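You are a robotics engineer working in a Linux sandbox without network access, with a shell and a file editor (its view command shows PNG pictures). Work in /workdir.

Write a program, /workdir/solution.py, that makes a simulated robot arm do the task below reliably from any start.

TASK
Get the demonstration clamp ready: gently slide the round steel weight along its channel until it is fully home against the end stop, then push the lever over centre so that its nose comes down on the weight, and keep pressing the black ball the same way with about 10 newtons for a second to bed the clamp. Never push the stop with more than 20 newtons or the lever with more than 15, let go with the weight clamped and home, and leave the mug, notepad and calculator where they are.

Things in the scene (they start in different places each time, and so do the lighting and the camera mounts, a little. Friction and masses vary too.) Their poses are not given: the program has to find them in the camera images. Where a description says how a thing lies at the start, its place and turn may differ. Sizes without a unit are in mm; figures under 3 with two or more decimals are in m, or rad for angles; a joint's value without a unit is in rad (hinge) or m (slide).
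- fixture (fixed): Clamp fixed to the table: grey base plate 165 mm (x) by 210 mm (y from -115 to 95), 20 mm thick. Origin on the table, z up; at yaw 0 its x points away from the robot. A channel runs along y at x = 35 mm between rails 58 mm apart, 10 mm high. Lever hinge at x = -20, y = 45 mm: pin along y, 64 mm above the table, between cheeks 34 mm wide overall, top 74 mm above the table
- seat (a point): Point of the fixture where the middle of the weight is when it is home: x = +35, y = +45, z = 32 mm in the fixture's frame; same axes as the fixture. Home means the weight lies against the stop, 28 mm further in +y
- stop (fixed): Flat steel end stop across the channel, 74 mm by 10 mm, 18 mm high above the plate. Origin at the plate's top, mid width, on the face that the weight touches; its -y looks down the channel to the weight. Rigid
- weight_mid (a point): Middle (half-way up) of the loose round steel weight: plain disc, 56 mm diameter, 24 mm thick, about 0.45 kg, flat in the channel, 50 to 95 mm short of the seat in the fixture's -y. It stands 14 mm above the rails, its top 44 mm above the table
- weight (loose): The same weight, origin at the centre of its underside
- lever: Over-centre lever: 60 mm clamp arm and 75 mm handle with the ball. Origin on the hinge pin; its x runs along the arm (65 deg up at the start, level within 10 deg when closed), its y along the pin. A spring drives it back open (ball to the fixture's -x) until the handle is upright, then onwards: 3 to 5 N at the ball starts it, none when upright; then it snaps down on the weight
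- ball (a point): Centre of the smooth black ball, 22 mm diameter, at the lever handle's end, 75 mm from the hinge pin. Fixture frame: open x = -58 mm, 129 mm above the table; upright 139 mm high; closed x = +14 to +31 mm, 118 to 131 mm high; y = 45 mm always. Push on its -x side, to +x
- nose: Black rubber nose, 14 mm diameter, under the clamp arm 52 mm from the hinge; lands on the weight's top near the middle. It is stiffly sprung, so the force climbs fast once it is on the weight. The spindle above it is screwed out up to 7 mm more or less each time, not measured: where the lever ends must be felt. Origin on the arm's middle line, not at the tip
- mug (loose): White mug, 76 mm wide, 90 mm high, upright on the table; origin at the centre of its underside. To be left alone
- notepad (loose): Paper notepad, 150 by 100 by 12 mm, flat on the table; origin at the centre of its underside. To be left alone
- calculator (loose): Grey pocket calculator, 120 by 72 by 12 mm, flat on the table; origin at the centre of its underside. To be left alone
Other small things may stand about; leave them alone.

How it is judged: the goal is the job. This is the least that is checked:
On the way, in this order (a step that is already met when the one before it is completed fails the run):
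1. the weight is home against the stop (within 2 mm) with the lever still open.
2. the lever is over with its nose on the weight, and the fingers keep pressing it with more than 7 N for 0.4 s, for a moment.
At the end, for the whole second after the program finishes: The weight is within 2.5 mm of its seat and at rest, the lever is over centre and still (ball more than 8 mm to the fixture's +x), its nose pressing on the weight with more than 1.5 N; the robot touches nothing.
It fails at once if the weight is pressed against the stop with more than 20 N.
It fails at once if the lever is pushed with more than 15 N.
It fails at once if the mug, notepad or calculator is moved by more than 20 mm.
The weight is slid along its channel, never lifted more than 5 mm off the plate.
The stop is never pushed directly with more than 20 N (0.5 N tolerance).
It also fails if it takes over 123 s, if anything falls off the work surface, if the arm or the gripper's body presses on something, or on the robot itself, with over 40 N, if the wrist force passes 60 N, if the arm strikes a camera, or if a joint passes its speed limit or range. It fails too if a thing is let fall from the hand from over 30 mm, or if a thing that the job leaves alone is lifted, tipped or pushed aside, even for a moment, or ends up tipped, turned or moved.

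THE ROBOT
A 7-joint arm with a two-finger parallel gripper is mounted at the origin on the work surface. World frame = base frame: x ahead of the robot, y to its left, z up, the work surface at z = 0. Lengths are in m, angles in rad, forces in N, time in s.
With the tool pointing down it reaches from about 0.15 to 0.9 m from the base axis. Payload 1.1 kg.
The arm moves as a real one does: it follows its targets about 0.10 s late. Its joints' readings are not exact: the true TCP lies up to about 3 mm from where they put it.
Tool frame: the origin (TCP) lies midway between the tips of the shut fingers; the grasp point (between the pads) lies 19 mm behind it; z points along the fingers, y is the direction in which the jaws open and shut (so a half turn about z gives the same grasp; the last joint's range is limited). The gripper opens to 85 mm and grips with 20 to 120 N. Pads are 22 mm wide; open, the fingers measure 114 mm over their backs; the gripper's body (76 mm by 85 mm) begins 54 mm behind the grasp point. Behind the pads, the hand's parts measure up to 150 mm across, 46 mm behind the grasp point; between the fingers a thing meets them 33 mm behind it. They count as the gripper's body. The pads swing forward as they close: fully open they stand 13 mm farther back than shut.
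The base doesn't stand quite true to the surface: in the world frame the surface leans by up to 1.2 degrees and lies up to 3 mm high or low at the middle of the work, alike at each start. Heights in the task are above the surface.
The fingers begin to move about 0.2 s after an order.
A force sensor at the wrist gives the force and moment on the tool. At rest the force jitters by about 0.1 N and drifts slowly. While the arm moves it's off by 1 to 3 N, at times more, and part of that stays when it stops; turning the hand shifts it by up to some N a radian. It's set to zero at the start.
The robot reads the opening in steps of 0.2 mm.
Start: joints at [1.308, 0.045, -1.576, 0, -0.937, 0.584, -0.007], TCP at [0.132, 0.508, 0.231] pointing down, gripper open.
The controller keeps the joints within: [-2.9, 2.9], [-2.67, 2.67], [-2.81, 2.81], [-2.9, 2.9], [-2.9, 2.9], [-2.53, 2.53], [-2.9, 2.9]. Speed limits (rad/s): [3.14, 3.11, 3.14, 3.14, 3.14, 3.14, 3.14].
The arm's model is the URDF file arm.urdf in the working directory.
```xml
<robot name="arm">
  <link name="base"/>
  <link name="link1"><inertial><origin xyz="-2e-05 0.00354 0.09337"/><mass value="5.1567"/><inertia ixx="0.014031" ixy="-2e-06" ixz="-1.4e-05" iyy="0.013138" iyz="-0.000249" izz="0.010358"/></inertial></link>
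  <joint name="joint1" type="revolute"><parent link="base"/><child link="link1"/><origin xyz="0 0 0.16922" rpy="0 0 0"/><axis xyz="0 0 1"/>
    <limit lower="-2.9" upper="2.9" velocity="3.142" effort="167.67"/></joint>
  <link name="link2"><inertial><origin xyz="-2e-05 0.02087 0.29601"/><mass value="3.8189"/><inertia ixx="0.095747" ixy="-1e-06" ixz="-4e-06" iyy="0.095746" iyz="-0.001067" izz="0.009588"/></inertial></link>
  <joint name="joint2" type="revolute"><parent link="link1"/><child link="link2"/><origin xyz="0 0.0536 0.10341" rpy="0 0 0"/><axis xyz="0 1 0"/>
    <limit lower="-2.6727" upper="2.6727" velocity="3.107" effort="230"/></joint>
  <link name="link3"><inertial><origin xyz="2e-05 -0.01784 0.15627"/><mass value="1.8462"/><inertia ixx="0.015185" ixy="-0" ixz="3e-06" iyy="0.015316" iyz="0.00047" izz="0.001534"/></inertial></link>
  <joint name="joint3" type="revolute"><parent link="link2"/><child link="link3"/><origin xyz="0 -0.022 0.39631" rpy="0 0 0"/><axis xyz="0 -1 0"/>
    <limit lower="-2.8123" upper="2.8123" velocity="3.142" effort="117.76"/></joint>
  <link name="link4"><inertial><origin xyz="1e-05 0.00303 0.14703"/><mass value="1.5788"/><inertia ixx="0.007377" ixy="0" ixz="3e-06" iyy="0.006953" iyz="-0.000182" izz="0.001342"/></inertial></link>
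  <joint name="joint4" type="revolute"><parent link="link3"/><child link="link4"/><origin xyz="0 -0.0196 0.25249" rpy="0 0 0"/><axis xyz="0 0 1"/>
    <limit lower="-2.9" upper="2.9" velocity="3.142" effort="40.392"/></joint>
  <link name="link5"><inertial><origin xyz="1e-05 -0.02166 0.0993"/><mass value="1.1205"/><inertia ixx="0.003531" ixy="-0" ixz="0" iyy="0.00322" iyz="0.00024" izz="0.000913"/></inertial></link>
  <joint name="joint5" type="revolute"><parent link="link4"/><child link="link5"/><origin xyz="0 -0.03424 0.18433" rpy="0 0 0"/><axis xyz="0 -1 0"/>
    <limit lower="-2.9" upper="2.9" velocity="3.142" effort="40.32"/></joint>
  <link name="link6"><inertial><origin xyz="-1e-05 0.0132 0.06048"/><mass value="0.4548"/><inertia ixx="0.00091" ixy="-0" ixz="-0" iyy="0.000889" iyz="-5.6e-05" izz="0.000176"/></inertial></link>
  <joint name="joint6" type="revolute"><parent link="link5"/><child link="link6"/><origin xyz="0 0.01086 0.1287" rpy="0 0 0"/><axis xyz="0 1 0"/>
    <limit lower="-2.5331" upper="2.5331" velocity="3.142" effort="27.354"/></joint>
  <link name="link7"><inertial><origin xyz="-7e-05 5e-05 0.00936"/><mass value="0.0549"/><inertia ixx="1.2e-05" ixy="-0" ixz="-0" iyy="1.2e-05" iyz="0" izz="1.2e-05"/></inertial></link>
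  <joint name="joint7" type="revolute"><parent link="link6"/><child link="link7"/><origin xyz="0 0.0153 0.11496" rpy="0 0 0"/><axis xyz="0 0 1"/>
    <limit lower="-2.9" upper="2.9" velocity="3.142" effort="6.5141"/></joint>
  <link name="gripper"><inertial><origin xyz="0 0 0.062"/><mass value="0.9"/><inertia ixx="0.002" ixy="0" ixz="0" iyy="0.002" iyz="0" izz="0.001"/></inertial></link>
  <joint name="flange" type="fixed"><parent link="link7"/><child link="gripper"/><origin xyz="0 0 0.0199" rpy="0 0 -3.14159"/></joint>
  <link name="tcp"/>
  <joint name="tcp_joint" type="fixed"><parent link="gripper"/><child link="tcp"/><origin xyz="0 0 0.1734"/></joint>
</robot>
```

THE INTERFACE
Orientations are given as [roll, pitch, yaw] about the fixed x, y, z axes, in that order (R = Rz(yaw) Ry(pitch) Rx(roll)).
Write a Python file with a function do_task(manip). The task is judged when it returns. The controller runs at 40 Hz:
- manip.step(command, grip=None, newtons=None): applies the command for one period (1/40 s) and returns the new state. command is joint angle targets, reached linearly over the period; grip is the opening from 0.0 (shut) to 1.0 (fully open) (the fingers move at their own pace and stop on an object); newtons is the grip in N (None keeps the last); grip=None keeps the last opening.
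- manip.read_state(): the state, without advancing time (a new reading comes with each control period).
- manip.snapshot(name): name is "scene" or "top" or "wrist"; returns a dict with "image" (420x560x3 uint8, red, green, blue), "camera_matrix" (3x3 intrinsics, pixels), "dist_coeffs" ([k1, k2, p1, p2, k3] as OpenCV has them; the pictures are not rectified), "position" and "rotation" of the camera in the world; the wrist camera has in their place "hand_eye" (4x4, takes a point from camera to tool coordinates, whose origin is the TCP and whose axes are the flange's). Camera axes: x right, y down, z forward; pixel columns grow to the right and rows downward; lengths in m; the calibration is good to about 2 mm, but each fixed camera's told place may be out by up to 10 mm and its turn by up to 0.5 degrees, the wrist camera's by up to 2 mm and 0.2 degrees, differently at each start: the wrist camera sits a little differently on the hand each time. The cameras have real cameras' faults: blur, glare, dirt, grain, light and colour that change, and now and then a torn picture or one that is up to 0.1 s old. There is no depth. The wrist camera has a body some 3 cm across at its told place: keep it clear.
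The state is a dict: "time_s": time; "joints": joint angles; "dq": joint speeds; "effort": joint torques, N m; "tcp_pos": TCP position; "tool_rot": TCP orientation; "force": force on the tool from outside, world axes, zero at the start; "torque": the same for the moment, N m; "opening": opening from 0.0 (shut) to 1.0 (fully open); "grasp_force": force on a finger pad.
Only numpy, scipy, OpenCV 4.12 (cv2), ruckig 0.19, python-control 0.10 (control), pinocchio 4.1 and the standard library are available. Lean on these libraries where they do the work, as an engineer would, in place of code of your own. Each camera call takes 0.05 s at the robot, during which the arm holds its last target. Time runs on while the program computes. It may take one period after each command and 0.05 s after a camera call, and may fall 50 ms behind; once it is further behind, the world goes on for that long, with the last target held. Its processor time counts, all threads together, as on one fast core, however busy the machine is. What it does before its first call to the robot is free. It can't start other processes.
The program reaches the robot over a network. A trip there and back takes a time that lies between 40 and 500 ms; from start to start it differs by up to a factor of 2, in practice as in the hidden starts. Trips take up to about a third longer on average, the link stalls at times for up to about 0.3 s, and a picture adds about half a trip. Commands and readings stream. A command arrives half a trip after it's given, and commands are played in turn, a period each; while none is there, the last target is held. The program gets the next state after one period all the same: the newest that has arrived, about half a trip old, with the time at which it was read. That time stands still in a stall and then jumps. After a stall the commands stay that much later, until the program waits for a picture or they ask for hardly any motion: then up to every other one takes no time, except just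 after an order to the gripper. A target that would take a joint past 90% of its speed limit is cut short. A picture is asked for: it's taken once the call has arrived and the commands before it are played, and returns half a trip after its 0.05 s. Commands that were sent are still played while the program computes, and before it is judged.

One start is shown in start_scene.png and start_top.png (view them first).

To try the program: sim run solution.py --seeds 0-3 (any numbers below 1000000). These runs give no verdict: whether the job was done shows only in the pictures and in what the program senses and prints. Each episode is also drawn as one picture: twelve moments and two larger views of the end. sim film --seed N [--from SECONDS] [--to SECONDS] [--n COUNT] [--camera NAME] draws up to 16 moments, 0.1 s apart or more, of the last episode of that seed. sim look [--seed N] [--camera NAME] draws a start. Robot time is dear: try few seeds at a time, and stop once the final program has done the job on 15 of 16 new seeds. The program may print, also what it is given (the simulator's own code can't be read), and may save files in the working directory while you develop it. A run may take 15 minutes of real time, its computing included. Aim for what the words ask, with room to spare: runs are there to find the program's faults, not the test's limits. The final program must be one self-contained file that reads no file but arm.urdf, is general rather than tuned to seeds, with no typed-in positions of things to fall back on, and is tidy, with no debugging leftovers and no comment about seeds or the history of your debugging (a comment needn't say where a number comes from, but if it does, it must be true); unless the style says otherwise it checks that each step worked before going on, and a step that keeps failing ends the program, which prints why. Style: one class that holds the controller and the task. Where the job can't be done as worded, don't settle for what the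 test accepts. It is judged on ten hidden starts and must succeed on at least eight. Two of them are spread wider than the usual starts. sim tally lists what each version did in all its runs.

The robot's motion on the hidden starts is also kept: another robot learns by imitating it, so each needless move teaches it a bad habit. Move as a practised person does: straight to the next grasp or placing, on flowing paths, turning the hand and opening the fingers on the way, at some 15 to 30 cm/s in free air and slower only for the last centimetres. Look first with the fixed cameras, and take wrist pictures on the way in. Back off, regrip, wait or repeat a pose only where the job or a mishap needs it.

View /workdir/start_scene.png

View /workdir/start_top.png

```bash
cd /workdir; ls -la; sim --help; sim run --help; sim look --help; sim film --help; nproc; python -V; python -c "import matplotlib"
```

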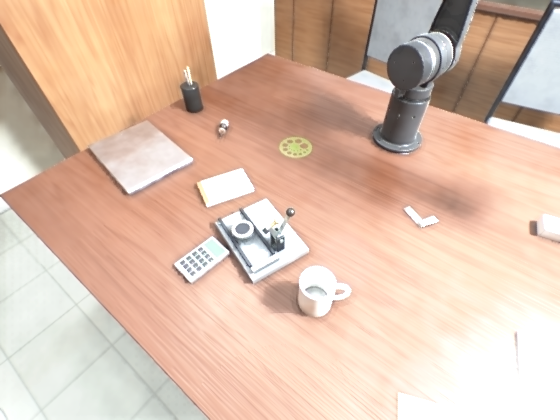

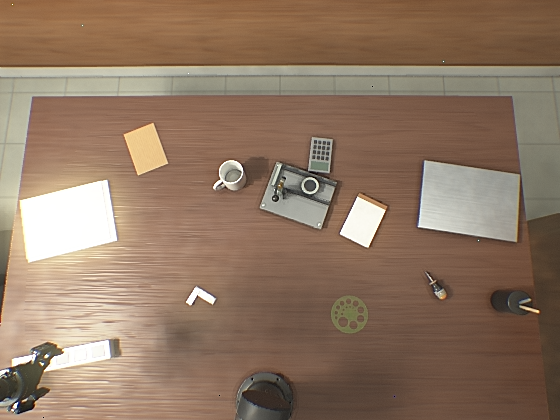

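```text
total 568
drwxr-xr-x  3 agent agent   4096 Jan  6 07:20 .
drwxr-xr-x 23 root  root    4096 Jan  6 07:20 ..
-rw-r--r--  1 agent agent   3468 Jan  1  1970 arm.urdf
drwxr-xr-x  2 agent agent   4096 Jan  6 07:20 pics
-rw-r--r--  1 agent agent 279289 Jan  1  1970 start_scene.png
-rw-r--r--  1 agent agent 279713 Jan  1  1970 start_top.png
usage: sim [-h] {run,look,film,tally} ...

positional arguments:
  {run,look,film,tally}

options:
  -h, --help            show this help message and exit
usage: sim run [-h] [--seeds SEEDS] [--film] program

positional arguments:
  program

options:
  -h, --help     show this help message and exit
  --seeds SEEDS
  --film
usage: sim look [-h] [--seed SEED] [--camera CAMERA]

options:
  -h, --help       show this help message and exit
  --seed SEED
  --camera CAMERA
usage: sim film [-h] [--seed SEED] [--from START] [--to STOP] [--n N]
                [--camera CAMERA]

options:
  -h, --help       show this help message and exit
  --seed SEED
  --from START
  --to STOP
  --n N
  --camera CAMERA
4
Python 3.13.15
```

```bash
cd /workdir; cat arm.urdf | head -5; ls pics; sim look --seed 1; sim look --seed 1 --camera wrist; ls -la . pics; sim tally; python -c "import matplotlib, PIL; print('ok')"; pip list 2>/dev/null
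```

```bash
cd /workdir; python -c "
import cv2
a=cv2.imread('start_top.png')[140:250,240:370]; b=cv2.imread('start_scene.png')[185:295,195:325]
cv2.imwrite('/tmp/z.png',cv2.hconcat([cv2.resize(x,None,fx=6,fy=6,interpolation=cv2.INTER_CUBIC) for x in (a,b)]))"
```

View /tmp/z.png

```text
<robot name="arm">
  <link name="base"/>
  <link name="link1"><inertial><origin xyz="-2e-05 0.00354 0.09337"/><mass value="5.1567"/><inertia ixx="0.014031" ixy="-2e-06" ixz="-1.4e-05" iyy="0.013138" iyz="-0.000249" izz="0.010358"/></inertial></link>
  <joint name="joint1" type="revolute"><parent link="base"/><child link="link1"/><origin xyz="0 0 0.16922" rpy="0 0 0"/><axis xyz="0 0 1"/>
    <limit lower="-2.9" upper="2.9" velocity="3.142" effort="167.67"/></joint>
picture: /workdir/pics/look_1.png
picture: /workdir/pics/look_2.png
.:
total 572
drwxr-xr-x  4 agent agent   4096 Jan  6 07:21 .
drwxr-xr-x 23 root  root    4096 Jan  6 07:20 ..
drwxr-xr-x  3 agent agent   4096 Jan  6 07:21 .config
-rw-r--r--  1 agent agent   3468 Jan  1  1970 arm.urdf
drwxr-xr-x  2 agent agent   4096 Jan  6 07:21 pics
-rw-r--r--  1 agent agent 279289 Jan  1  1970 start_scene.png
-rw-r--r--  1 agent agent 279713 Jan  1  1970 start_top.png

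pics:
total 608
drwxr-xr-x 2 agent agent   4096 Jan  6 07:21 .
drwxr-xr-x 4 agent agent   4096 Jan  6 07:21 ..
-rw-r--r-- 1 agent agent 280351 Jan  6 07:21 look_1.png
-rw-r--r-- 1 agent agent 329818 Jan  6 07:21 look_2.png
no runs yet
ok
```

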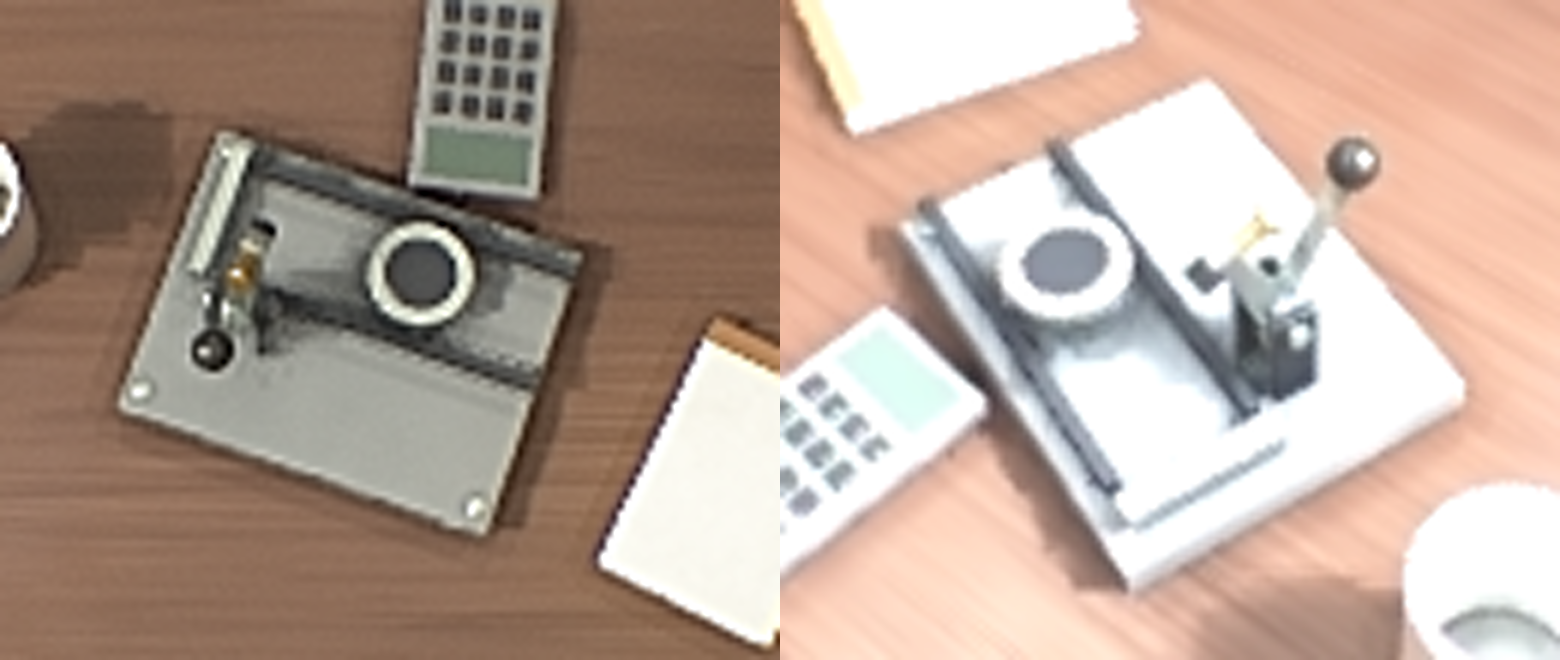

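```bash
cd /workdir; for s in 2 3 4 5 6 7; do sim look --seed $s --camera top; done; python -c "
import cv2,glob
ims=[cv2.imread(f'pics/look_{i}.png') for i in range(1,9)]
print([i.shape for i in ims])
ims.append(ims[0]*0)
cv2.imwrite('/tmp/z.png',cv2.vconcat([cv2.hconcat(ims[i:i+3]) for i in (0,3,6)]))"
```

View /tmp/z.png

```text
picture: /workdir/pics/look_3.png
picture: /workdir/pics/look_4.png
picture: /workdir/pics/look_5.png
picture: /workdir/pics/look_6.png
picture: /workdir/pics/look_7.png
picture: /workdir/pics/look_8.png
[(420, 560, 3), (420, 560, 3), (420, 560, 3), (420, 560, 3), (420, 560, 3), (420, 560, 3), (420, 560, 3), (420, 560, 3)]
```

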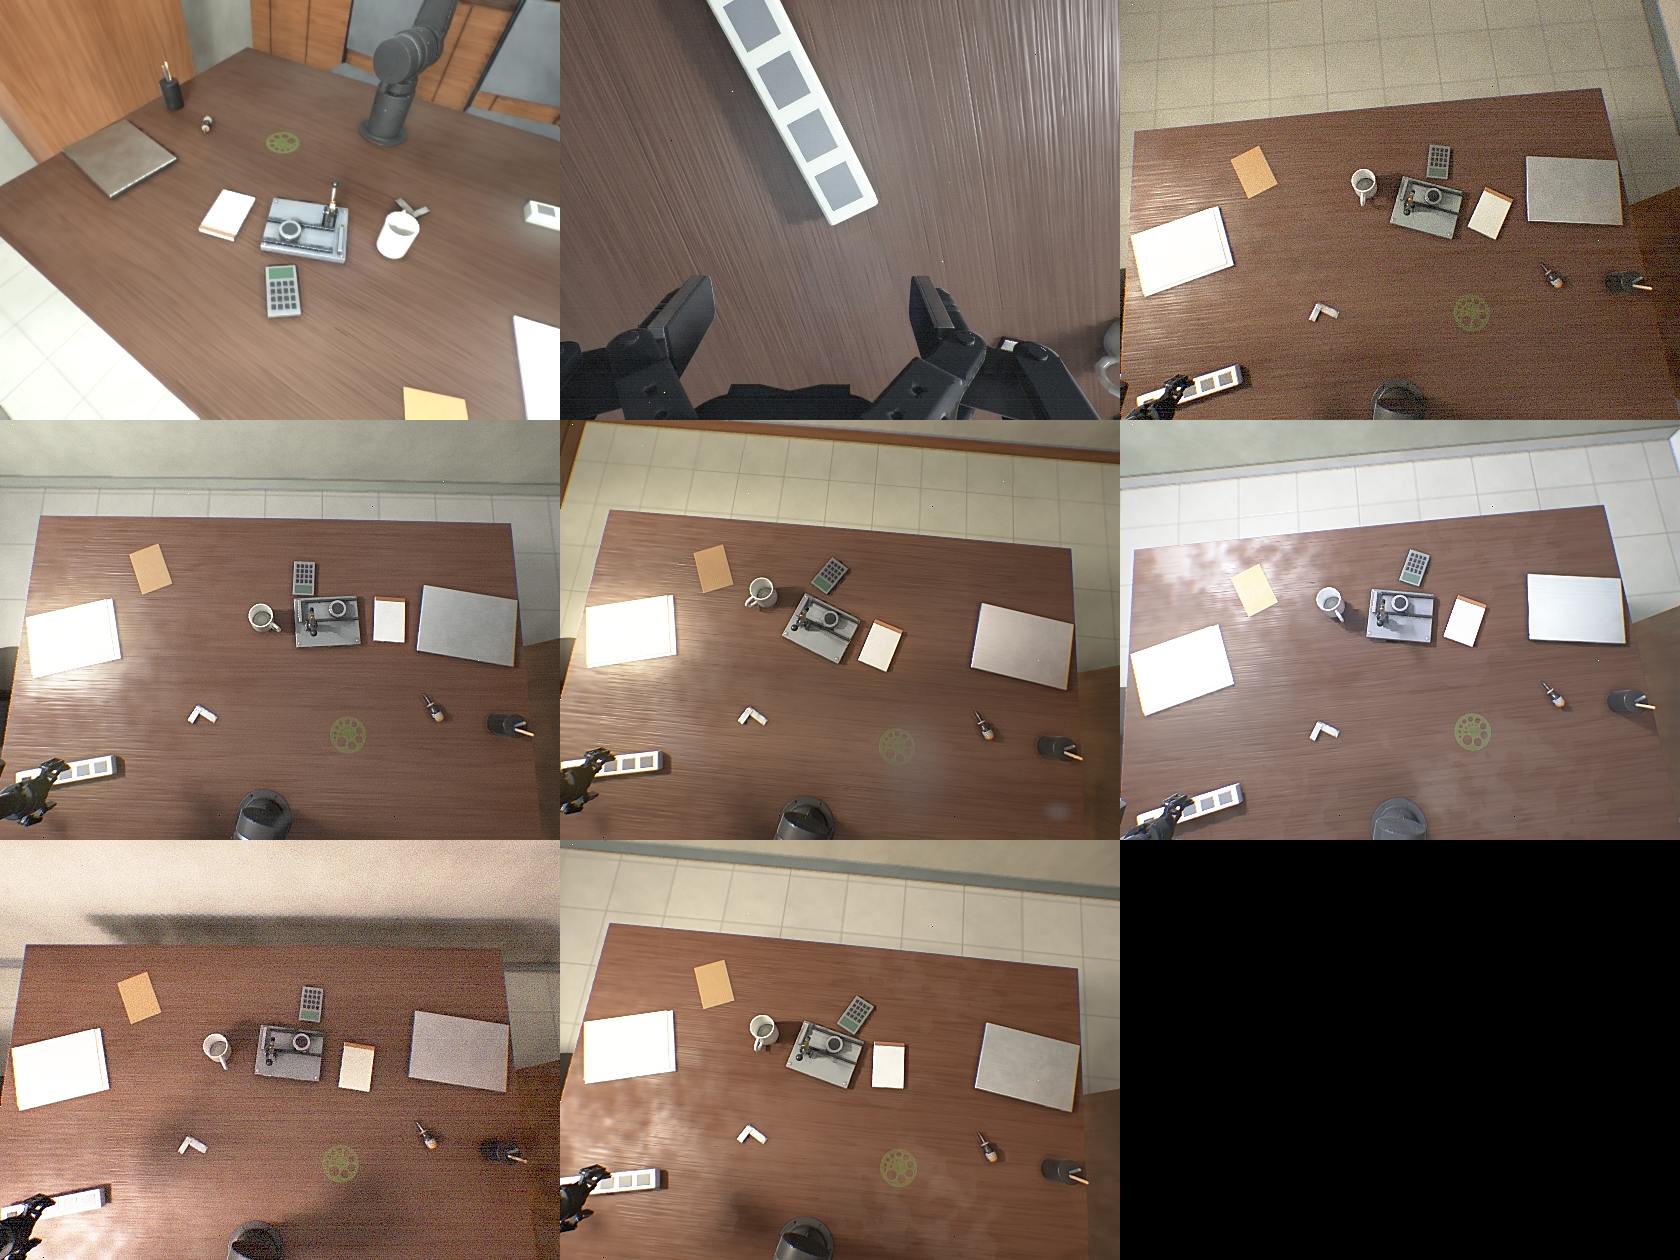

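```bash
mkdir -p /workdir/dev /workdir/data; cd /workdir; cat > dev/probe0.py <<'E'
import pickle, time, numpy as np, os
def do_task(m):
    s=m.read_state(); out={'s':s}
    for n in ('top','scene','wrist'):
        out[n]=m.snapshot(n); print(n,m.read_state()['time_s'])
    out['top2']=m.snapshot('top')
    np.set_printoptions(precision=4,suppress=True)
    if len(os.listdir('data'))<1:
        print(s)
        for n in ('top','scene','wrist'): print({k:v for k,v in out[n].items() if k!='image'})
    pickle.dump(out,open('data/p0_%d.pkl'%(time.time_ns()%10**12),'wb'))
E
time sim run dev/probe0.py --seeds 0-7; ls data
```

```text
seed 0: ran (3.7 s)
  peaks (forces smoothed over 0.04 s; joint_speed as a share of its limit): {'wrist_N': 0.06, 'joint_speed': 0.0}
  printed:
    top 0.4083
    scene 1.0333
    wrist 1.6417
seed 1: ran (3.15 s)
  peaks (forces smoothed over 0.04 s; joint_speed as a share of its limit): {'wrist_N': 0.06, 'joint_speed': 0.0}
  printed:
    top 0.3167
    scene 0.7917
    wrist 1.2417
seed 2: ran (2.68 s)
  peaks (forces smoothed over 0.04 s; joint_speed as a share of its limit): {'wrist_N': 0.06, 'joint_speed': 0.0}
  printed:
    top 0.2833
    scene 0.6167
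    wrist 0.9333
    {'time_s': 0.0, 'joints': array([ 1.3085,  0.0452, -1.5765,  0.0001, -0.9369,  0.5844, -0.0075]), 'dq': array([ 0.0015,  0.0011,  0.0012, -0.0016,  0.0013,  0.0003,  0.0006]), 'effort': array([ -0.1642, -23.2688,  26.7878,  -0.7224,   1.5044,   0.0099,
            -0.0032]), 'tcp_pos': array([0.1322, 0.5076, 0.2306]), 'tool_rot': array([-3.1415,  0.0015,  1.316 ]), 'force': array([0., 0., 0.]), 'torque': array([ 0.0007,  0.0038, -0.0021]), 'grasp_force': 0.0, 'opening': 0.9992974238875878}
    {'camera_matrix': array([[378.0992,   0.    , 283.5717],
           [  0.    , 377.6208, 209.7508],
           [  0.    ,   0.    ,   1.    ]]), 'dist_coeffs': array([-0.0562,  0.0644,  0.0006,  0.0008, -0.0208]), 'position': array([ 0.3531, -0.0656,  1.2489]), 'rotation': array([-2.9287,  0.0111, -1.6744])}
    {'camera_matrix': array([[305.0833,   0.    , 279.7917],
           [  0.    , 305.0833, 209.7917],
           [  0.    ,   0.    ,   1.    ]]), 'dist_coeffs': array([0., 0., 0., 0., 0.]), 'position': array([0.994 , 0.2255, 0.679 ]), 'rotation': array([-2.4395, -0.0002,  2.2187])}
    {'camera_matrix': array([[342.44  ,   0.    , 282.3263],
           [  0.    , 342.0463, 209.6225],
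           [  0.    ,   0.    ,   1.    ]]), 'dist_coeffs': array([-0.0546,  0.0603,  0.0001,  0.0009, -0.0196]), 'hand_eye': array([[-0.0004, -0.9503, -0.3115,  0.0801],
           [ 1.    , -0.0005,  0.0005,  0.0129],
           [-0.0006, -0.3115,  0.9503, -0.1416],
           [ 0.    ,  0.    ,  0.    ,  1.    ]])}
seed 3: ran (3.31 s)
  peaks (forces smoothed over 0.04 s; joint_speed as a share of its limit): {'wrist_N': 0.06, 'joint_speed': 0.0}
  printed:
    top 0.3667
    scene 0.8583
    wrist 1.325
seed 4: ran (3.37 s)
  peaks (forces smoothed over 0.04 s; joint_speed as a share of its limit): {'wrist_N': 0.06, 'joint_speed': 0.0}
  printed:
    top 0.3667
    scene 0.825
    wrist 1.375
seed 5: ran (3.01 s)
  peaks (forces smoothed over 0.04 s; joint_speed as a share of its limit): {'wrist_N': 0.06, 'joint_speed': 0.0}
  printed:
    top 0.4417
    scene 0.8417
    wrist 1.225
seed 6: ran (2.85 s)
  peaks (forces smoothed over 0.04 s; joint_speed as a share of its limit): {'wrist_N': 0.06, 'joint_speed': 0.0}
  printed:
    top 0.2417
    scene 0.65
    wrist 0.95
seed 7: ran (2.68 s)
  peaks (forces smoothed over 0.04 s; joint_speed as a share of its limit): {'wrist_N': 0.06, 'joint_speed': 0.0}
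  printed:
    top 0.3
    scene 0.6083
    wrist 0.9417
8 run
p0_158850304680.pkl
p0_159257244496.pkl
p0_159422896093.pkl
p0_160210200346.pkl
p0_164519185557.pkl
p0_164752528495.pkl
p0_164771838763.pkl
p0_165773471096.pkl

real	0m12.199s
user	0m0.032s
sys	0m0.004s
```

```bash
cd /workdir; cat > dev/rect.py <<'E'
import pickle,glob,numpy as np,cv2
from scipy.spatial.transform import Rotation as Ro
def rect(sn,z=0.02,res=0.002,xr=(0.35,0.8),yr=(-0.35,0.2)):
    X,Y=np.meshgrid(np.arange(*xr,res),np.arange(*yr,res))
    P=np.stack([X,Y,X*0+z],-1).reshape(-1,3)
    R=Ro.from_euler('xyz',sn['rotation']).as_matrix()
    pc=(P-sn['position'])@R
    uv=cv2.projectPoints(pc,np.zeros(3),np.zeros(3),sn['camera_matrix'],sn['dist_coeffs'])[0].reshape(*X.shape,2).astype('f4')
    return cv2.remap(sn['image'],uv,None,cv2.INTER_CUBIC)
rows=[]
for f in sorted(glob.glob('data/p0*')):
    d=pickle.load(open(f,'rb'))
    rows.append(cv2.hconcat([rect(d['top']),rect(d['scene'])]))
im=cv2.vconcat([cv2.hconcat(rows[:4]),cv2.hconcat(rows[4:])])
cv2.imwrite('/tmp/z.png',im[::-1,:,::-1])
E
python dev/rect.py; ls run; ls pics
```

View /tmp/z.png

```text
look_1.png
look_2.png
look_3.png
look_4.png
look_5.png
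look_6.png
look_7.png
look_8.png
ls: cannot access 'run': No such file or directory
```

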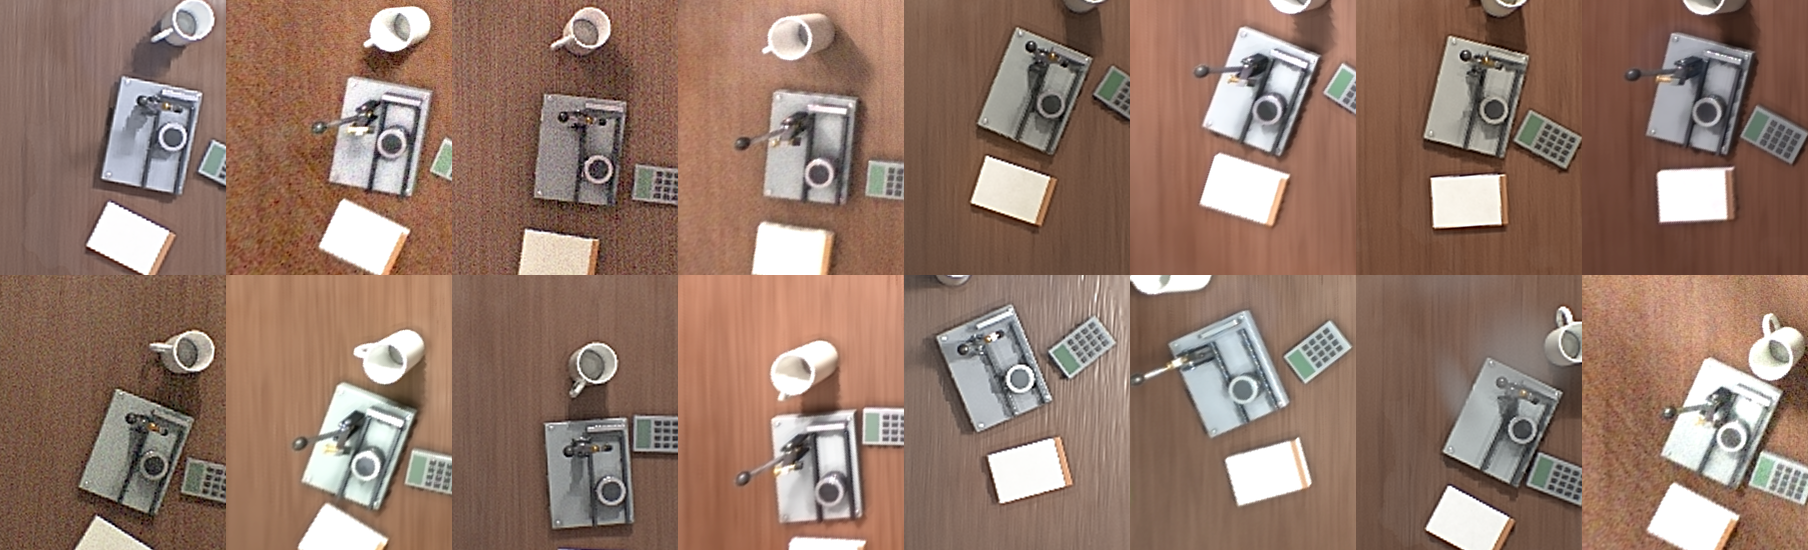

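```bash
cd /workdir; cat > dev/core.py <<'E'
import cv2, numpy as np, pinocchio as pin
from scipy.spatial.transform import Rotation, Slerp
from scipy.interpolate import BSpline
from ruckig import InputParameter, Ruckig, Trajectory
cv2.setNumThreads(1)
DT=1/40
def pose(R,p):
    T=np.eye(4);T[:3,:3]=R;T[:3,3]=p;return T
def rot(a,x): return Rotation.from_euler(a,x).as_matrix()
def project(shot,cam,P):
    pc=(P-cam[:3,3])@cam[:3,:3]
    x,y=pc[...,0]/pc[...,2],pc[...,1]/pc[...,2]
    k1,k2,p1,p2,k3=shot['dist_coeffs'];K=shot['camera_matrix']
    r=np.minimum(x*x+y*y,1.5);g=1+r*(k1+r*(k2+r*k3))
    u=x*g+2*p1*x*y+p2*(r+2*x*x);v=y*g+p1*(r+2*y*y)+2*p2*x*y
    return np.stack([K[0,0]*u+K[0,2],K[1,1]*v+K[1,2]],-1)
def coarse(shot):
    cam=pose(rot('xyz',shot['rotation']),shot['position']);res=0.004
    xs,ys=np.arange(0.1,1.0,res),np.arange(-0.6,0.6,res)
    X,Y=np.meshgrid(xs,ys)
    uv=project(shot,cam,np.stack([X,Y,X*0+0.025],-1)).astype('f4')
    im=cv2.remap(cv2.GaussianBlur(shot['image'],(0,0),0.8),uv,None,cv2.INTER_LINEAR,borderMode=cv2.BORDER_REPLICATE).astype('f4')
    gray=np.log(im.mean(2)+20); warm=(im[...,0]-im[...,2])/(im[...,0]+im[...,2]+20)
    det=gray-cv2.GaussianBlur(gray,(0,0),3)
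    g=np.arange(-38,39)*res;U,V=np.meshgrid(g,g)
    best=[]
    for yaw in np.radians(np.arange(-180,180,4)):
        x=U*np.cos(yaw)+V*np.sin(yaw);y=-U*np.sin(yaw)+V*np.cos(yaw)
        def box(x0,x1,y0,y1):
            return (np.clip(np.minimum(x-x0,x1-x)/res+.5,0,1)*np.clip(np.minimum(y-y0,y1-y)/res+.5,0,1)).astype('f4')
        plate=box(-.0825,.0825,-.115,.095);rim=box(-.1,.1,-.133,.113)-plate
        t1=rim/rim.sum()-plate/plate.sum()
        t2=box(-.002,.072,.073,.083)-box(-.003,.006,-.115,.07)-box(.064,.073,-.115,.07)
        t2=(t2-cv2.GaussianBlur(t2,(0,0),3))*plate; t2-=plate*t2.sum()/plate.sum()
        a=cv2.filter2D(warm,-1,t1)
        b=cv2.filter2D(det,-1,t2/np.abs(t2).sum())
        s=np.clip(a,0,None)*np.clip(b,0,None)
        _,m,_,(i,j)=cv2.minMaxLoc(s);best.append((m,xs[i],ys[j],yaw,a[j,i],b[j,i]))
    best=np.array(best);return best
class Arm:
    def __init__(s,m):
        s.m=m;s.model=pin.buildModelFromUrdf('arm.urdf');s.data=s.model.createData();s.f=s.model.getFrameId('tcp')
        s.state=m.read_state();s.q=np.array(s.state['joints']);s.q0=s.q.copy();s.T=s.fk(s.q);s.log=[]
    def fk(s,q):
        pin.framesForwardKinematics(s.model,s.data,q);return s.data.oMf[s.f].homogeneous.copy()
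    def go(s,T,grip=None):
        q=s.q.copy()
        for i in range(3):
            C=s.fk(q);e=np.r_[T[:3,3]-C[:3,3],pin.log3(T[:3,:3]@C[:3,:3].T)]
            J=pin.computeFrameJacobian(s.model,s.data,q,s.f,pin.LOCAL_WORLD_ALIGNED)
            q+=J.T@np.linalg.solve(J@J.T+1e-6*np.eye(6),e)
        s.q=q;s.T=T;s.state=s.m.step(q,grip);s.log.append((T,q,s.state))
    def line(s,T,v,grip=None):
        A=s.T;L=np.linalg.norm(T[:3,3]-A[:3,3]);n=int(max(1.5*L/v,.6)/DT);sl=Slerp([0,1],Rotation.from_matrix([A[:3,:3],T[:3,:3]]))
        for i in range(1,n+1):
            u=i/n;u=u*u*(3-2*u);s.go(pose(sl(u).as_matrix(),A[:3,3]*(1-u)+T[:3,3]*u),grip);grip=None
    def hold(s,t):
        for i in range(int(t/DT)): s.go(s.T)
E
cat > dev/t1.py <<'E'
import pickle,glob,time
from core import *
for f in sorted(glob.glob('data/p0*')):
    d=pickle.load(open(f,'rb'))
    for c in ('top','scene'):
        t=time.process_time();b=coarse(d[c]);k=b[:,0].argmax()
        far=(abs((b[:,3]-b[k,3]+np.pi)%(2*np.pi)-np.pi)>.3)|(np.hypot(*(b[:,1:3]-b[k,1:3]).T)>.03)
        print(c,b[k].round(3),(b[far,0].max()/b[k,0]).round(2),round(time.process_time()-t,2))
E
python dev/t1.py
```

```text
top [ 0.031  0.624 -0.148 -0.349  0.189  0.166] 0.48 0.6
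scene [ 0.019  0.62  -0.124 -0.349  0.187  0.102] 0.41 0.61
top [ 0.024  0.624 -0.188  0.07   0.166  0.147] 0.41 0.62
scene [ 0.032  0.624 -0.164  0.07   0.182  0.174] 0.34 0.61
top [0.013 0.52  0.02  0.419 0.118 0.108] 0.46 0.62
scene [0.013 0.54  0.012 0.419 0.158 0.08 ] 0.67 0.61
top [ 0.013  0.648 -0.084 -0.419  0.116  0.113] 0.76 0.6
scene [ 0.019  0.628 -0.096 -0.419  0.161  0.12 ] 0.49 0.61
top [ 0.022  0.656 -0.06  -0.209  0.148  0.15 ] 0.5 0.61
scene [ 0.042  0.656 -0.072 -0.209  0.204  0.205] 0.38 0.59
top [ 0.025  0.608 -0.088 -0.14   0.171  0.145] 0.49 0.52
scene [ 0.019  0.616 -0.092 -0.14   0.145  0.128] 0.4 0.55
top [ 0.028  0.612  0.028 -0.349  0.188  0.147] 0.52 0.55
scene [ 0.029  0.612  0.02  -0.349  0.169  0.17 ] 0.37 0.57
top [ 0.032  0.592  0.02  -0.209  0.201  0.158] 0.54 0.54
scene [ 0.03   0.588  0.02  -0.279  0.208  0.144] 0.39 0.52
```

```bash
cd /workdir; (cat dev/core.py; cat <<'E'
import pickle,time
def do_task(m):
    a=Arm(m);out={'top':m.snapshot('top'),'scene':m.snapshot('scene')}
    b=coarse(out['top']);b=b[b[:,0].argmax()];print(b)
    F=pose(rot('z',b[3]),[b[1],b[2],0]);out['F']=F
    R=rot('x',np.radians(20))@np.array([[0,1,0],[1,0,0],[0,0,-1.]])
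    out['w']=[]
    a.line(F@pose(R,[.035,-.085,.19]),.4,grip=0.);a.hold(.2)
    for i in range(2):
        w=m.snapshot('wrist');out['w'].append((w,m.read_state(),a.T))
    a.line(F@pose(R,[.035,-.095,.11]),.2);a.hold(.2)
    w=m.snapshot('wrist');out['w'].append((w,m.read_state(),a.T))
    out['log']=a.log
    pickle.dump(out,open('data/p1_%d.pkl'%(time.time_ns()//10**6),'wb'))
E
) > dev/probe1.py; sim run dev/probe1.py --seeds 8-13; python -c "
import pickle,glob,cv2
D=[pickle.load(open(f,'rb')) for f in sorted(glob.glob('data/p1*'))]
ims=[d['w'][0][0]['image'] for d in D]+[d['w'][2][0]['image'] for d in D[:3]]
cv2.imwrite('/tmp/z.png',cv2.vconcat([cv2.hconcat(ims[i:i+3]) for i in (0,3,6)])[...,::-1])"
```

View /tmp/z.png

```text
seed 8: ran (7.97 s, 0.57 s of it while the program computed)
  peaks (forces smoothed over 0.04 s; joint_speed as a share of its limit): {'wrist_N': 2.48, 'joint_speed': 0.45}
  printed:
    [0.03783276 0.548      0.124      0.27925268 0.19865666 0.19044292]
seed 9: ran (7.73 s, 0.55 s of it while the program computed)
  peaks (forces smoothed over 0.04 s; joint_speed as a share of its limit): {'wrist_N': 1.2, 'joint_speed': 0.41}
  printed:
    [0.02355861 0.632      0.048      0.27925268 0.17629389 0.13363257]
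seed 10: ran (8.14 s, 0.58 s of it while the program computed)
  peaks (forces smoothed over 0.04 s; joint_speed as a share of its limit): {'wrist_N': 1.22, 'joint_speed': 0.38}
  printed:
    [ 0.01887527  0.64       -0.112      -0.34906585  0.16337571  0.1155329 ]
seed 11: ran (7.97 s, 0.57 s of it while the program computed)
  peaks (forces smoothed over 0.04 s; joint_speed as a share of its limit): {'wrist_N': 2.08, 'joint_speed': 0.36}
  printed:
    [ 0.00632163  0.62        0.08       -0.41887902  0.07673571  0.0823818 ]
seed 12: ran (7.55 s, 0.48 s of it while the program computed)
  peaks (forces smoothed over 0.04 s; joint_speed as a share of its limit): {'wrist_N': 2.67, 'joint_speed': 0.33}
  printed:
    [ 0.02031706  0.64        0.136      -0.27925268  0.13104114  0.15504333]
seed 13: ran (7.22 s, 0.41 s of it while the program computed)
  peaks (forces smoothed over 0.04 s; joint_speed as a share of its limit): {'wrist_N': 1.16, 'joint_speed': 0.39}
  printed:
    [ 0.01528434  0.552       0.088      -0.20943951  0.1289109   0.11856517]
seed 8 drawn, picture: /workdir/pics/film_14_8.png
seed 9 drawn, picture: /workdir/pics/film_14_9.png
seed 10 drawn, picture: /workdir/pics/film_14_10.png
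seed 11 drawn, picture: /workdir/pics/film_14_11.png
seed 12 drawn, picture: /workdir/pics/film_14_12.png
seed 13 drawn, picture: /workdir/pics/film_14_13.png
6 run
```

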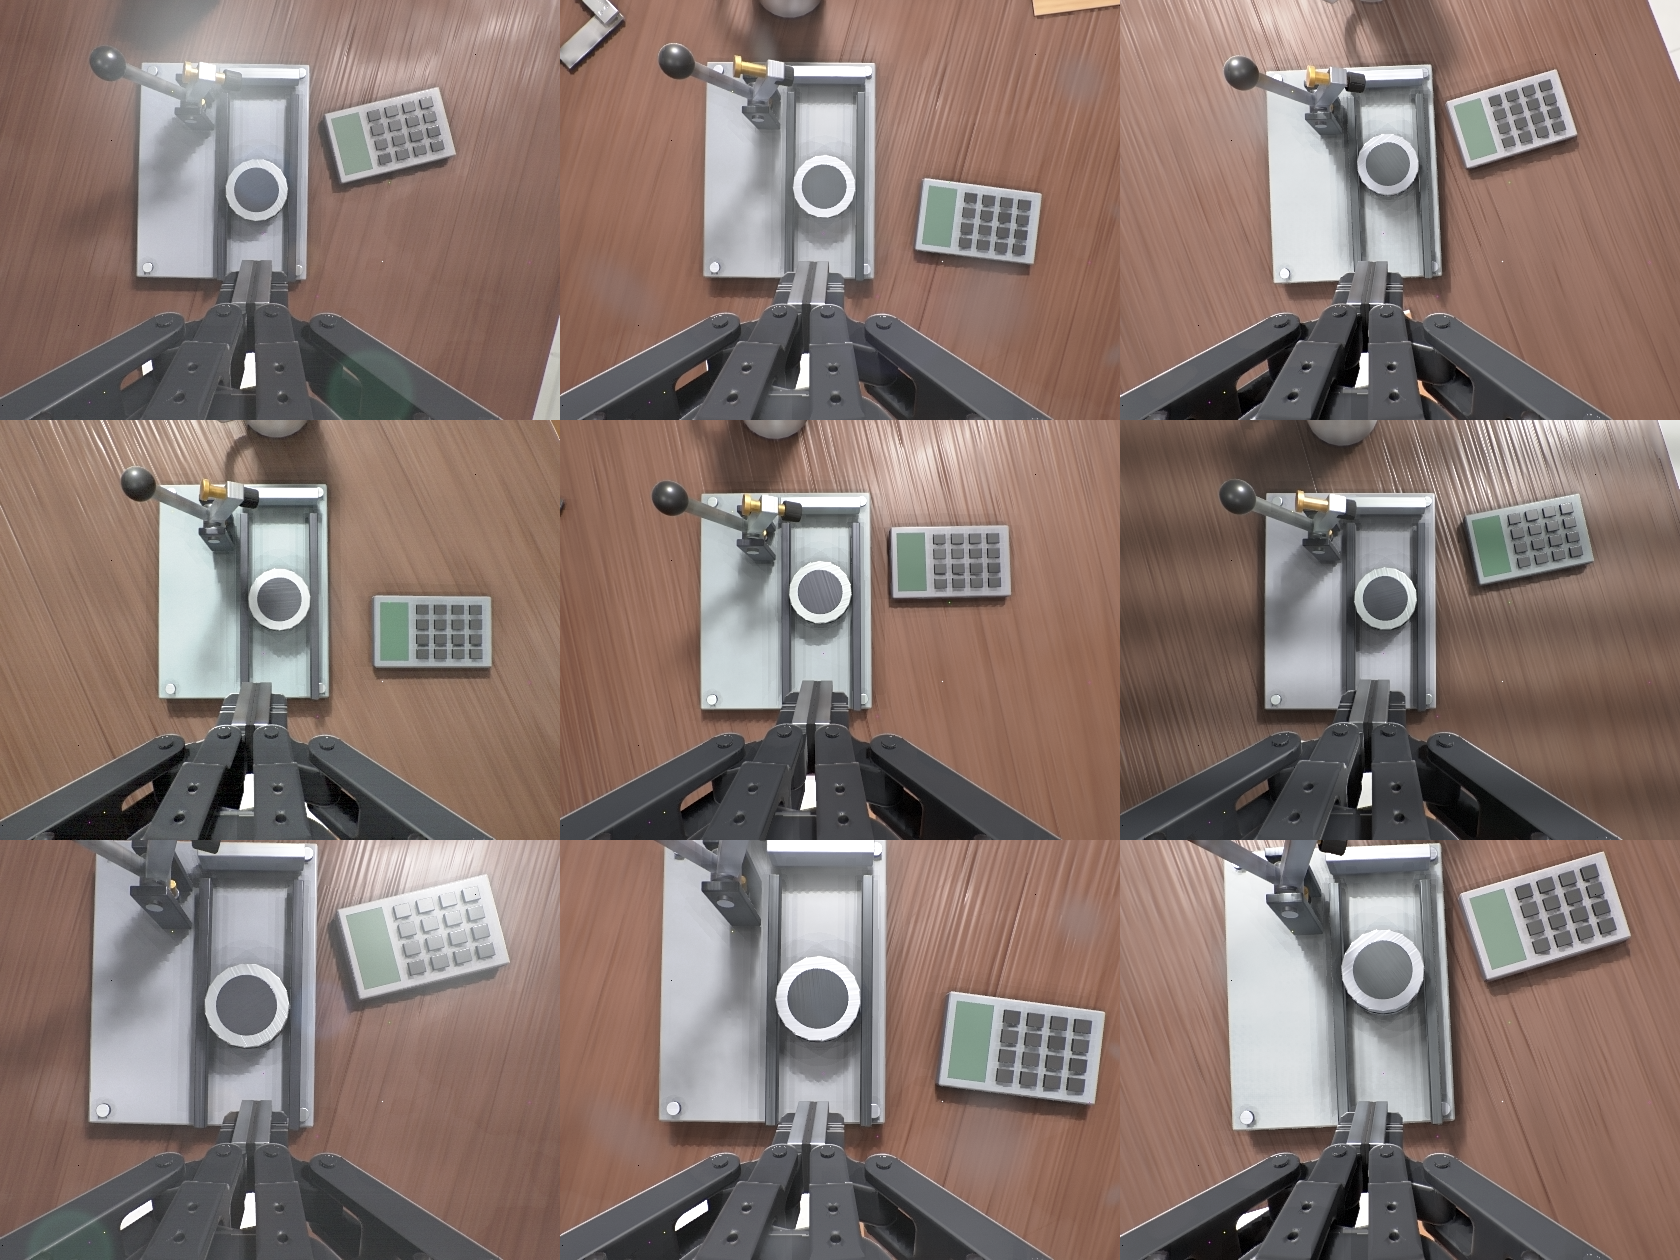

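```bash
cd /workdir; cat > dev/t2.py <<'E'
import pickle,glob
from core import *
D=[pickle.load(open(f,'rb')) for f in sorted(glob.glob('data/p1*'))]
ims=[]
for d,k in ((D[1],2),(D[3],0)):
    w,s,T=d['w'][k];cam=pose(rot('xyz',s['tool_rot']),s['tcp_pos'])@w['hand_eye']
    print(np.linalg.inv(T)@pose(rot('xyz',s['tool_rot']),s['tcp_pos']))
    ims.append(cv2.resize(w['image'][0:330,80:350],None,fx=3,fy=3,interpolation=cv2.INTER_CUBIC))
cv2.imwrite('/tmp/z.png',cv2.hconcat(ims)[...,::-1])
np.set_printoptions(precision=3,suppress=True,linewidth=200)
for T,q,s in D[1]['log'][::6]: print(round(s['time_s'],3),T[:3,3]*1e3,s['tcp_pos']*1e3,s['force'],round(s['opening'],3),q)
for d in D: print([ (s['tcp_pos']-T[:3,3])*1e3 for w,s,T in d['w']],[s['force'] for w,s,T in d['w']])
E
python dev/t2.py
```

View /tmp/z.png

```text
[[ 9.99999059e-01 -8.95841223e-04  1.03910114e-03 -3.11249188e-04]
 [ 8.97860329e-04  9.99997707e-01 -1.94429120e-03 -5.77827272e-04]
 [-1.03735699e-03  1.94522234e-03  9.99997570e-01  1.27566781e-03]
 [ 0.00000000e+00  0.00000000e+00  0.00000000e+00  1.00000000e+00]]
[[ 9.99999992e-01  6.95876922e-05 -1.05307104e-04 -5.02997749e-05]
 [-6.96694840e-05  9.99999696e-01 -7.76893244e-04 -4.49323422e-04]
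 [ 1.05253009e-04  7.76900575e-04  9.99999693e-01  1.76904087e-04]
 [ 0.00000000e+00  0.00000000e+00  0.00000000e+00  1.00000000e+00]]
1.525 [132.344 507.501 230.576] [132.288 507.977 230.989] [0.13  0.169 0.022] 0.999 [ 1.308  0.045 -1.577  0.    -0.937  0.584 -0.008]
1.667 [139.09  501.    229.997] [132.287 507.977 230.99 ] [0.072 0.062 0.018] 0.999 [ 1.291  0.031 -1.592  0.002 -0.939  0.576 -0.033]
1.792 [154.953 485.713 228.635] [132.287 507.976 230.99 ] [ 0.054  0.15  -0.072] 0.999 [ 1.25  -0.002 -1.627  0.006 -0.943  0.558 -0.092]
1.983 [178.629 462.897 226.603] [135.303 506.713 231.322] [-0.297  0.671  0.269] 0.999 [ 1.183 -0.046 -1.674  0.014 -0.949  0.534 -0.186]
2.133 [208.817 433.806 224.012] [148.347 494.591 229.998] [-0.514  0.542 -0.433] 0.776 [ 1.089 -0.095 -1.725  0.029 -0.956  0.508 -0.315]
2.2 [244.213 399.695 220.974] [155.788 486.957 229.473] [ 1.222 -1.125 -0.104] 0.663 [ 0.968 -0.139 -1.772  0.052 -0.961  0.484 -0.478]
2.2 [283.517 361.818 217.6  ] [155.788 486.957 229.473] [ 1.222 -1.125 -0.104] 0.663 [ 0.822 -0.17  -1.806  0.085 -0.963  0.468 -0.672]
2.542 [325.425 321.432 214.003] [198.405 444.888 226.075] [ 1.852 -1.882 -0.431] 0.04 [ 0.659 -0.176 -1.822  0.124 -0.961  0.462 -0.887]
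2.725 [368.635 279.791 210.294] [213.174 431.962 224.125] [-1.64   1.662 -0.967] 0.0 [ 0.493 -0.154 -1.815  0.167 -0.953  0.469 -1.108]
2.8 [411.846 238.15  206.585] [230.372 414.796 222.456] [ 1.209 -1.014 -0.413] 0.0 [ 0.338 -0.105 -1.784  0.207 -0.941  0.489 -1.317]
2.983 [453.754 197.764 202.988] [278.189 368.852 219.019] [ 0.245 -0.602  0.17 ] 0.0 [ 0.205 -0.034 -1.732  0.24  -0.926  0.518 -1.503]
3.175 [493.057 159.888 199.615] [331.024 316.35  215.065] [ 0.57   0.244 -0.895] 0.0 [ 0.096  0.049 -1.663  0.267 -0.911  0.556 -1.659]
3.333 [528.454 125.777 196.577] [375.41  271.576 210.119] [ 2.373 -0.835 -1.106] 0.0 [ 0.012  0.133 -1.585  0.287 -0.897  0.597 -1.783]
3.433 [558.641  96.686 193.985] [403.811 243.771 207.289] [-0.288  0.271  0.052] 0.0 [-0.051  0.212 -1.507  0.301 -0.884  0.638 -1.878]
3.617 [582.318  73.869 191.953] [455.103 194.601 202.964] [ 1.573 -1.16   0.452] 0.0 [-0.095  0.277 -1.439  0.31  -0.874  0.674 -1.945]
3.783 [598.18   58.583 190.592] [498.217 153.189 199.181] [ 3.391 -1.99  -0.584] 0.0 [-0.122  0.322 -1.39   0.316 -0.868  0.7   -1.987]
3.908 [604.927  52.081 190.013] [527.332 125.27  196.612] [ 4.416 -1.781 -1.69 ] 0.0 [-0.133  0.342 -1.368  0.319 -0.865  0.712 -2.004]
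4.05 [605.073  51.94  190.   ] [555.922  97.883 194.064] [ 2.478  0.043 -0.765] 0.0 [-0.133  0.342 -1.367  0.319 -0.865  0.712 -2.004]
5.317 [605.192  51.527 186.563] [605.049  51.972 189.997] [ 2.537 -0.977 -1.634] 0.0 [-0.133  0.345 -1.371  0.319 -0.863  0.708 -2.007]
5.442 [605.945  48.899 164.688] [605.063  51.948 189.997] [ 2.423 -1.12  -1.564] 0.0 [-0.137  0.363 -1.393  0.318 -0.849  0.685 -2.022]
5.558 [606.958  45.369 135.313] [605.074  51.94  189.993] [ 2.589 -0.971 -1.466] 0.0 [-0.141  0.39  -1.42   0.319 -0.829  0.655 -2.044]
5.767 [607.711  42.74  113.438] [608.314  50.068 180.029] [ 2.995 -1.1   -1.044] 0.0 [-0.145  0.412 -1.438  0.32  -0.814  0.633 -2.059]
5.925 [607.83   42.327 110.   ] [606.482  47.166 150.183] [ 2.557 -1.101 -1.819] 0.0 [-0.145  0.416 -1.44   0.32  -0.811  0.63  -2.062]
[array([-0.539, -0.247,  0.673]), array([-0.104, -0.266,  0.032]), array([-0.438,  0.287, -1.276])] [array([-0.091,  0.772, -0.096]), array([-0.225,  1.128, -0.1  ]), array([ 0.03 ,  1.296, -0.094])]
[array([-0.537,  0.507,  0.43 ]), array([-0.04 ,  0.07 , -0.001]), array([-0.595, -0.021, -1.305])] [array([ 2.518, -0.951, -1.8  ]), array([ 2.627, -0.835, -1.567]), array([ 2.761, -0.982, -1.661])]
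[array([-0.432, -0.191,  0.347]), array([-0.138, -0.292, -0.007]), array([-0.427,  0.261, -1.273])] [array([-0.248,  0.48 , -0.122]), array([-0.026,  0.555, -0.027]), array([0.251, 0.435, 0.374])]
[array([-0.405,  0.195, -0.183]), array([0.005, 0.066, 0.141]), array([-0.567,  0.052, -1.254])] [array([-0.669, -1.073, -0.517]), array([-0.715, -1.161, -0.854]), array([-0.874, -1.042, -0.651])]
[array([-0.477, -0.008,  0.421]), array([-0.055, -0.08 , -0.009]), array([-0.608,  0.104, -1.191])] [array([-0.355, -1.043, -0.477]), array([-0.056, -1.123, -0.252]), array([-0.11 , -1.164, -0.145])]
[array([-0.589, -0.09 ,  0.336]), array([-0.052, -0.118, -0.008]), array([-0.577,  0.037, -1.332])] [array([-0.175,  0.475, -0.24 ]), array([-0.258,  0.558, -0.25 ]), array([-0.126,  0.4  , -0.063])]
```

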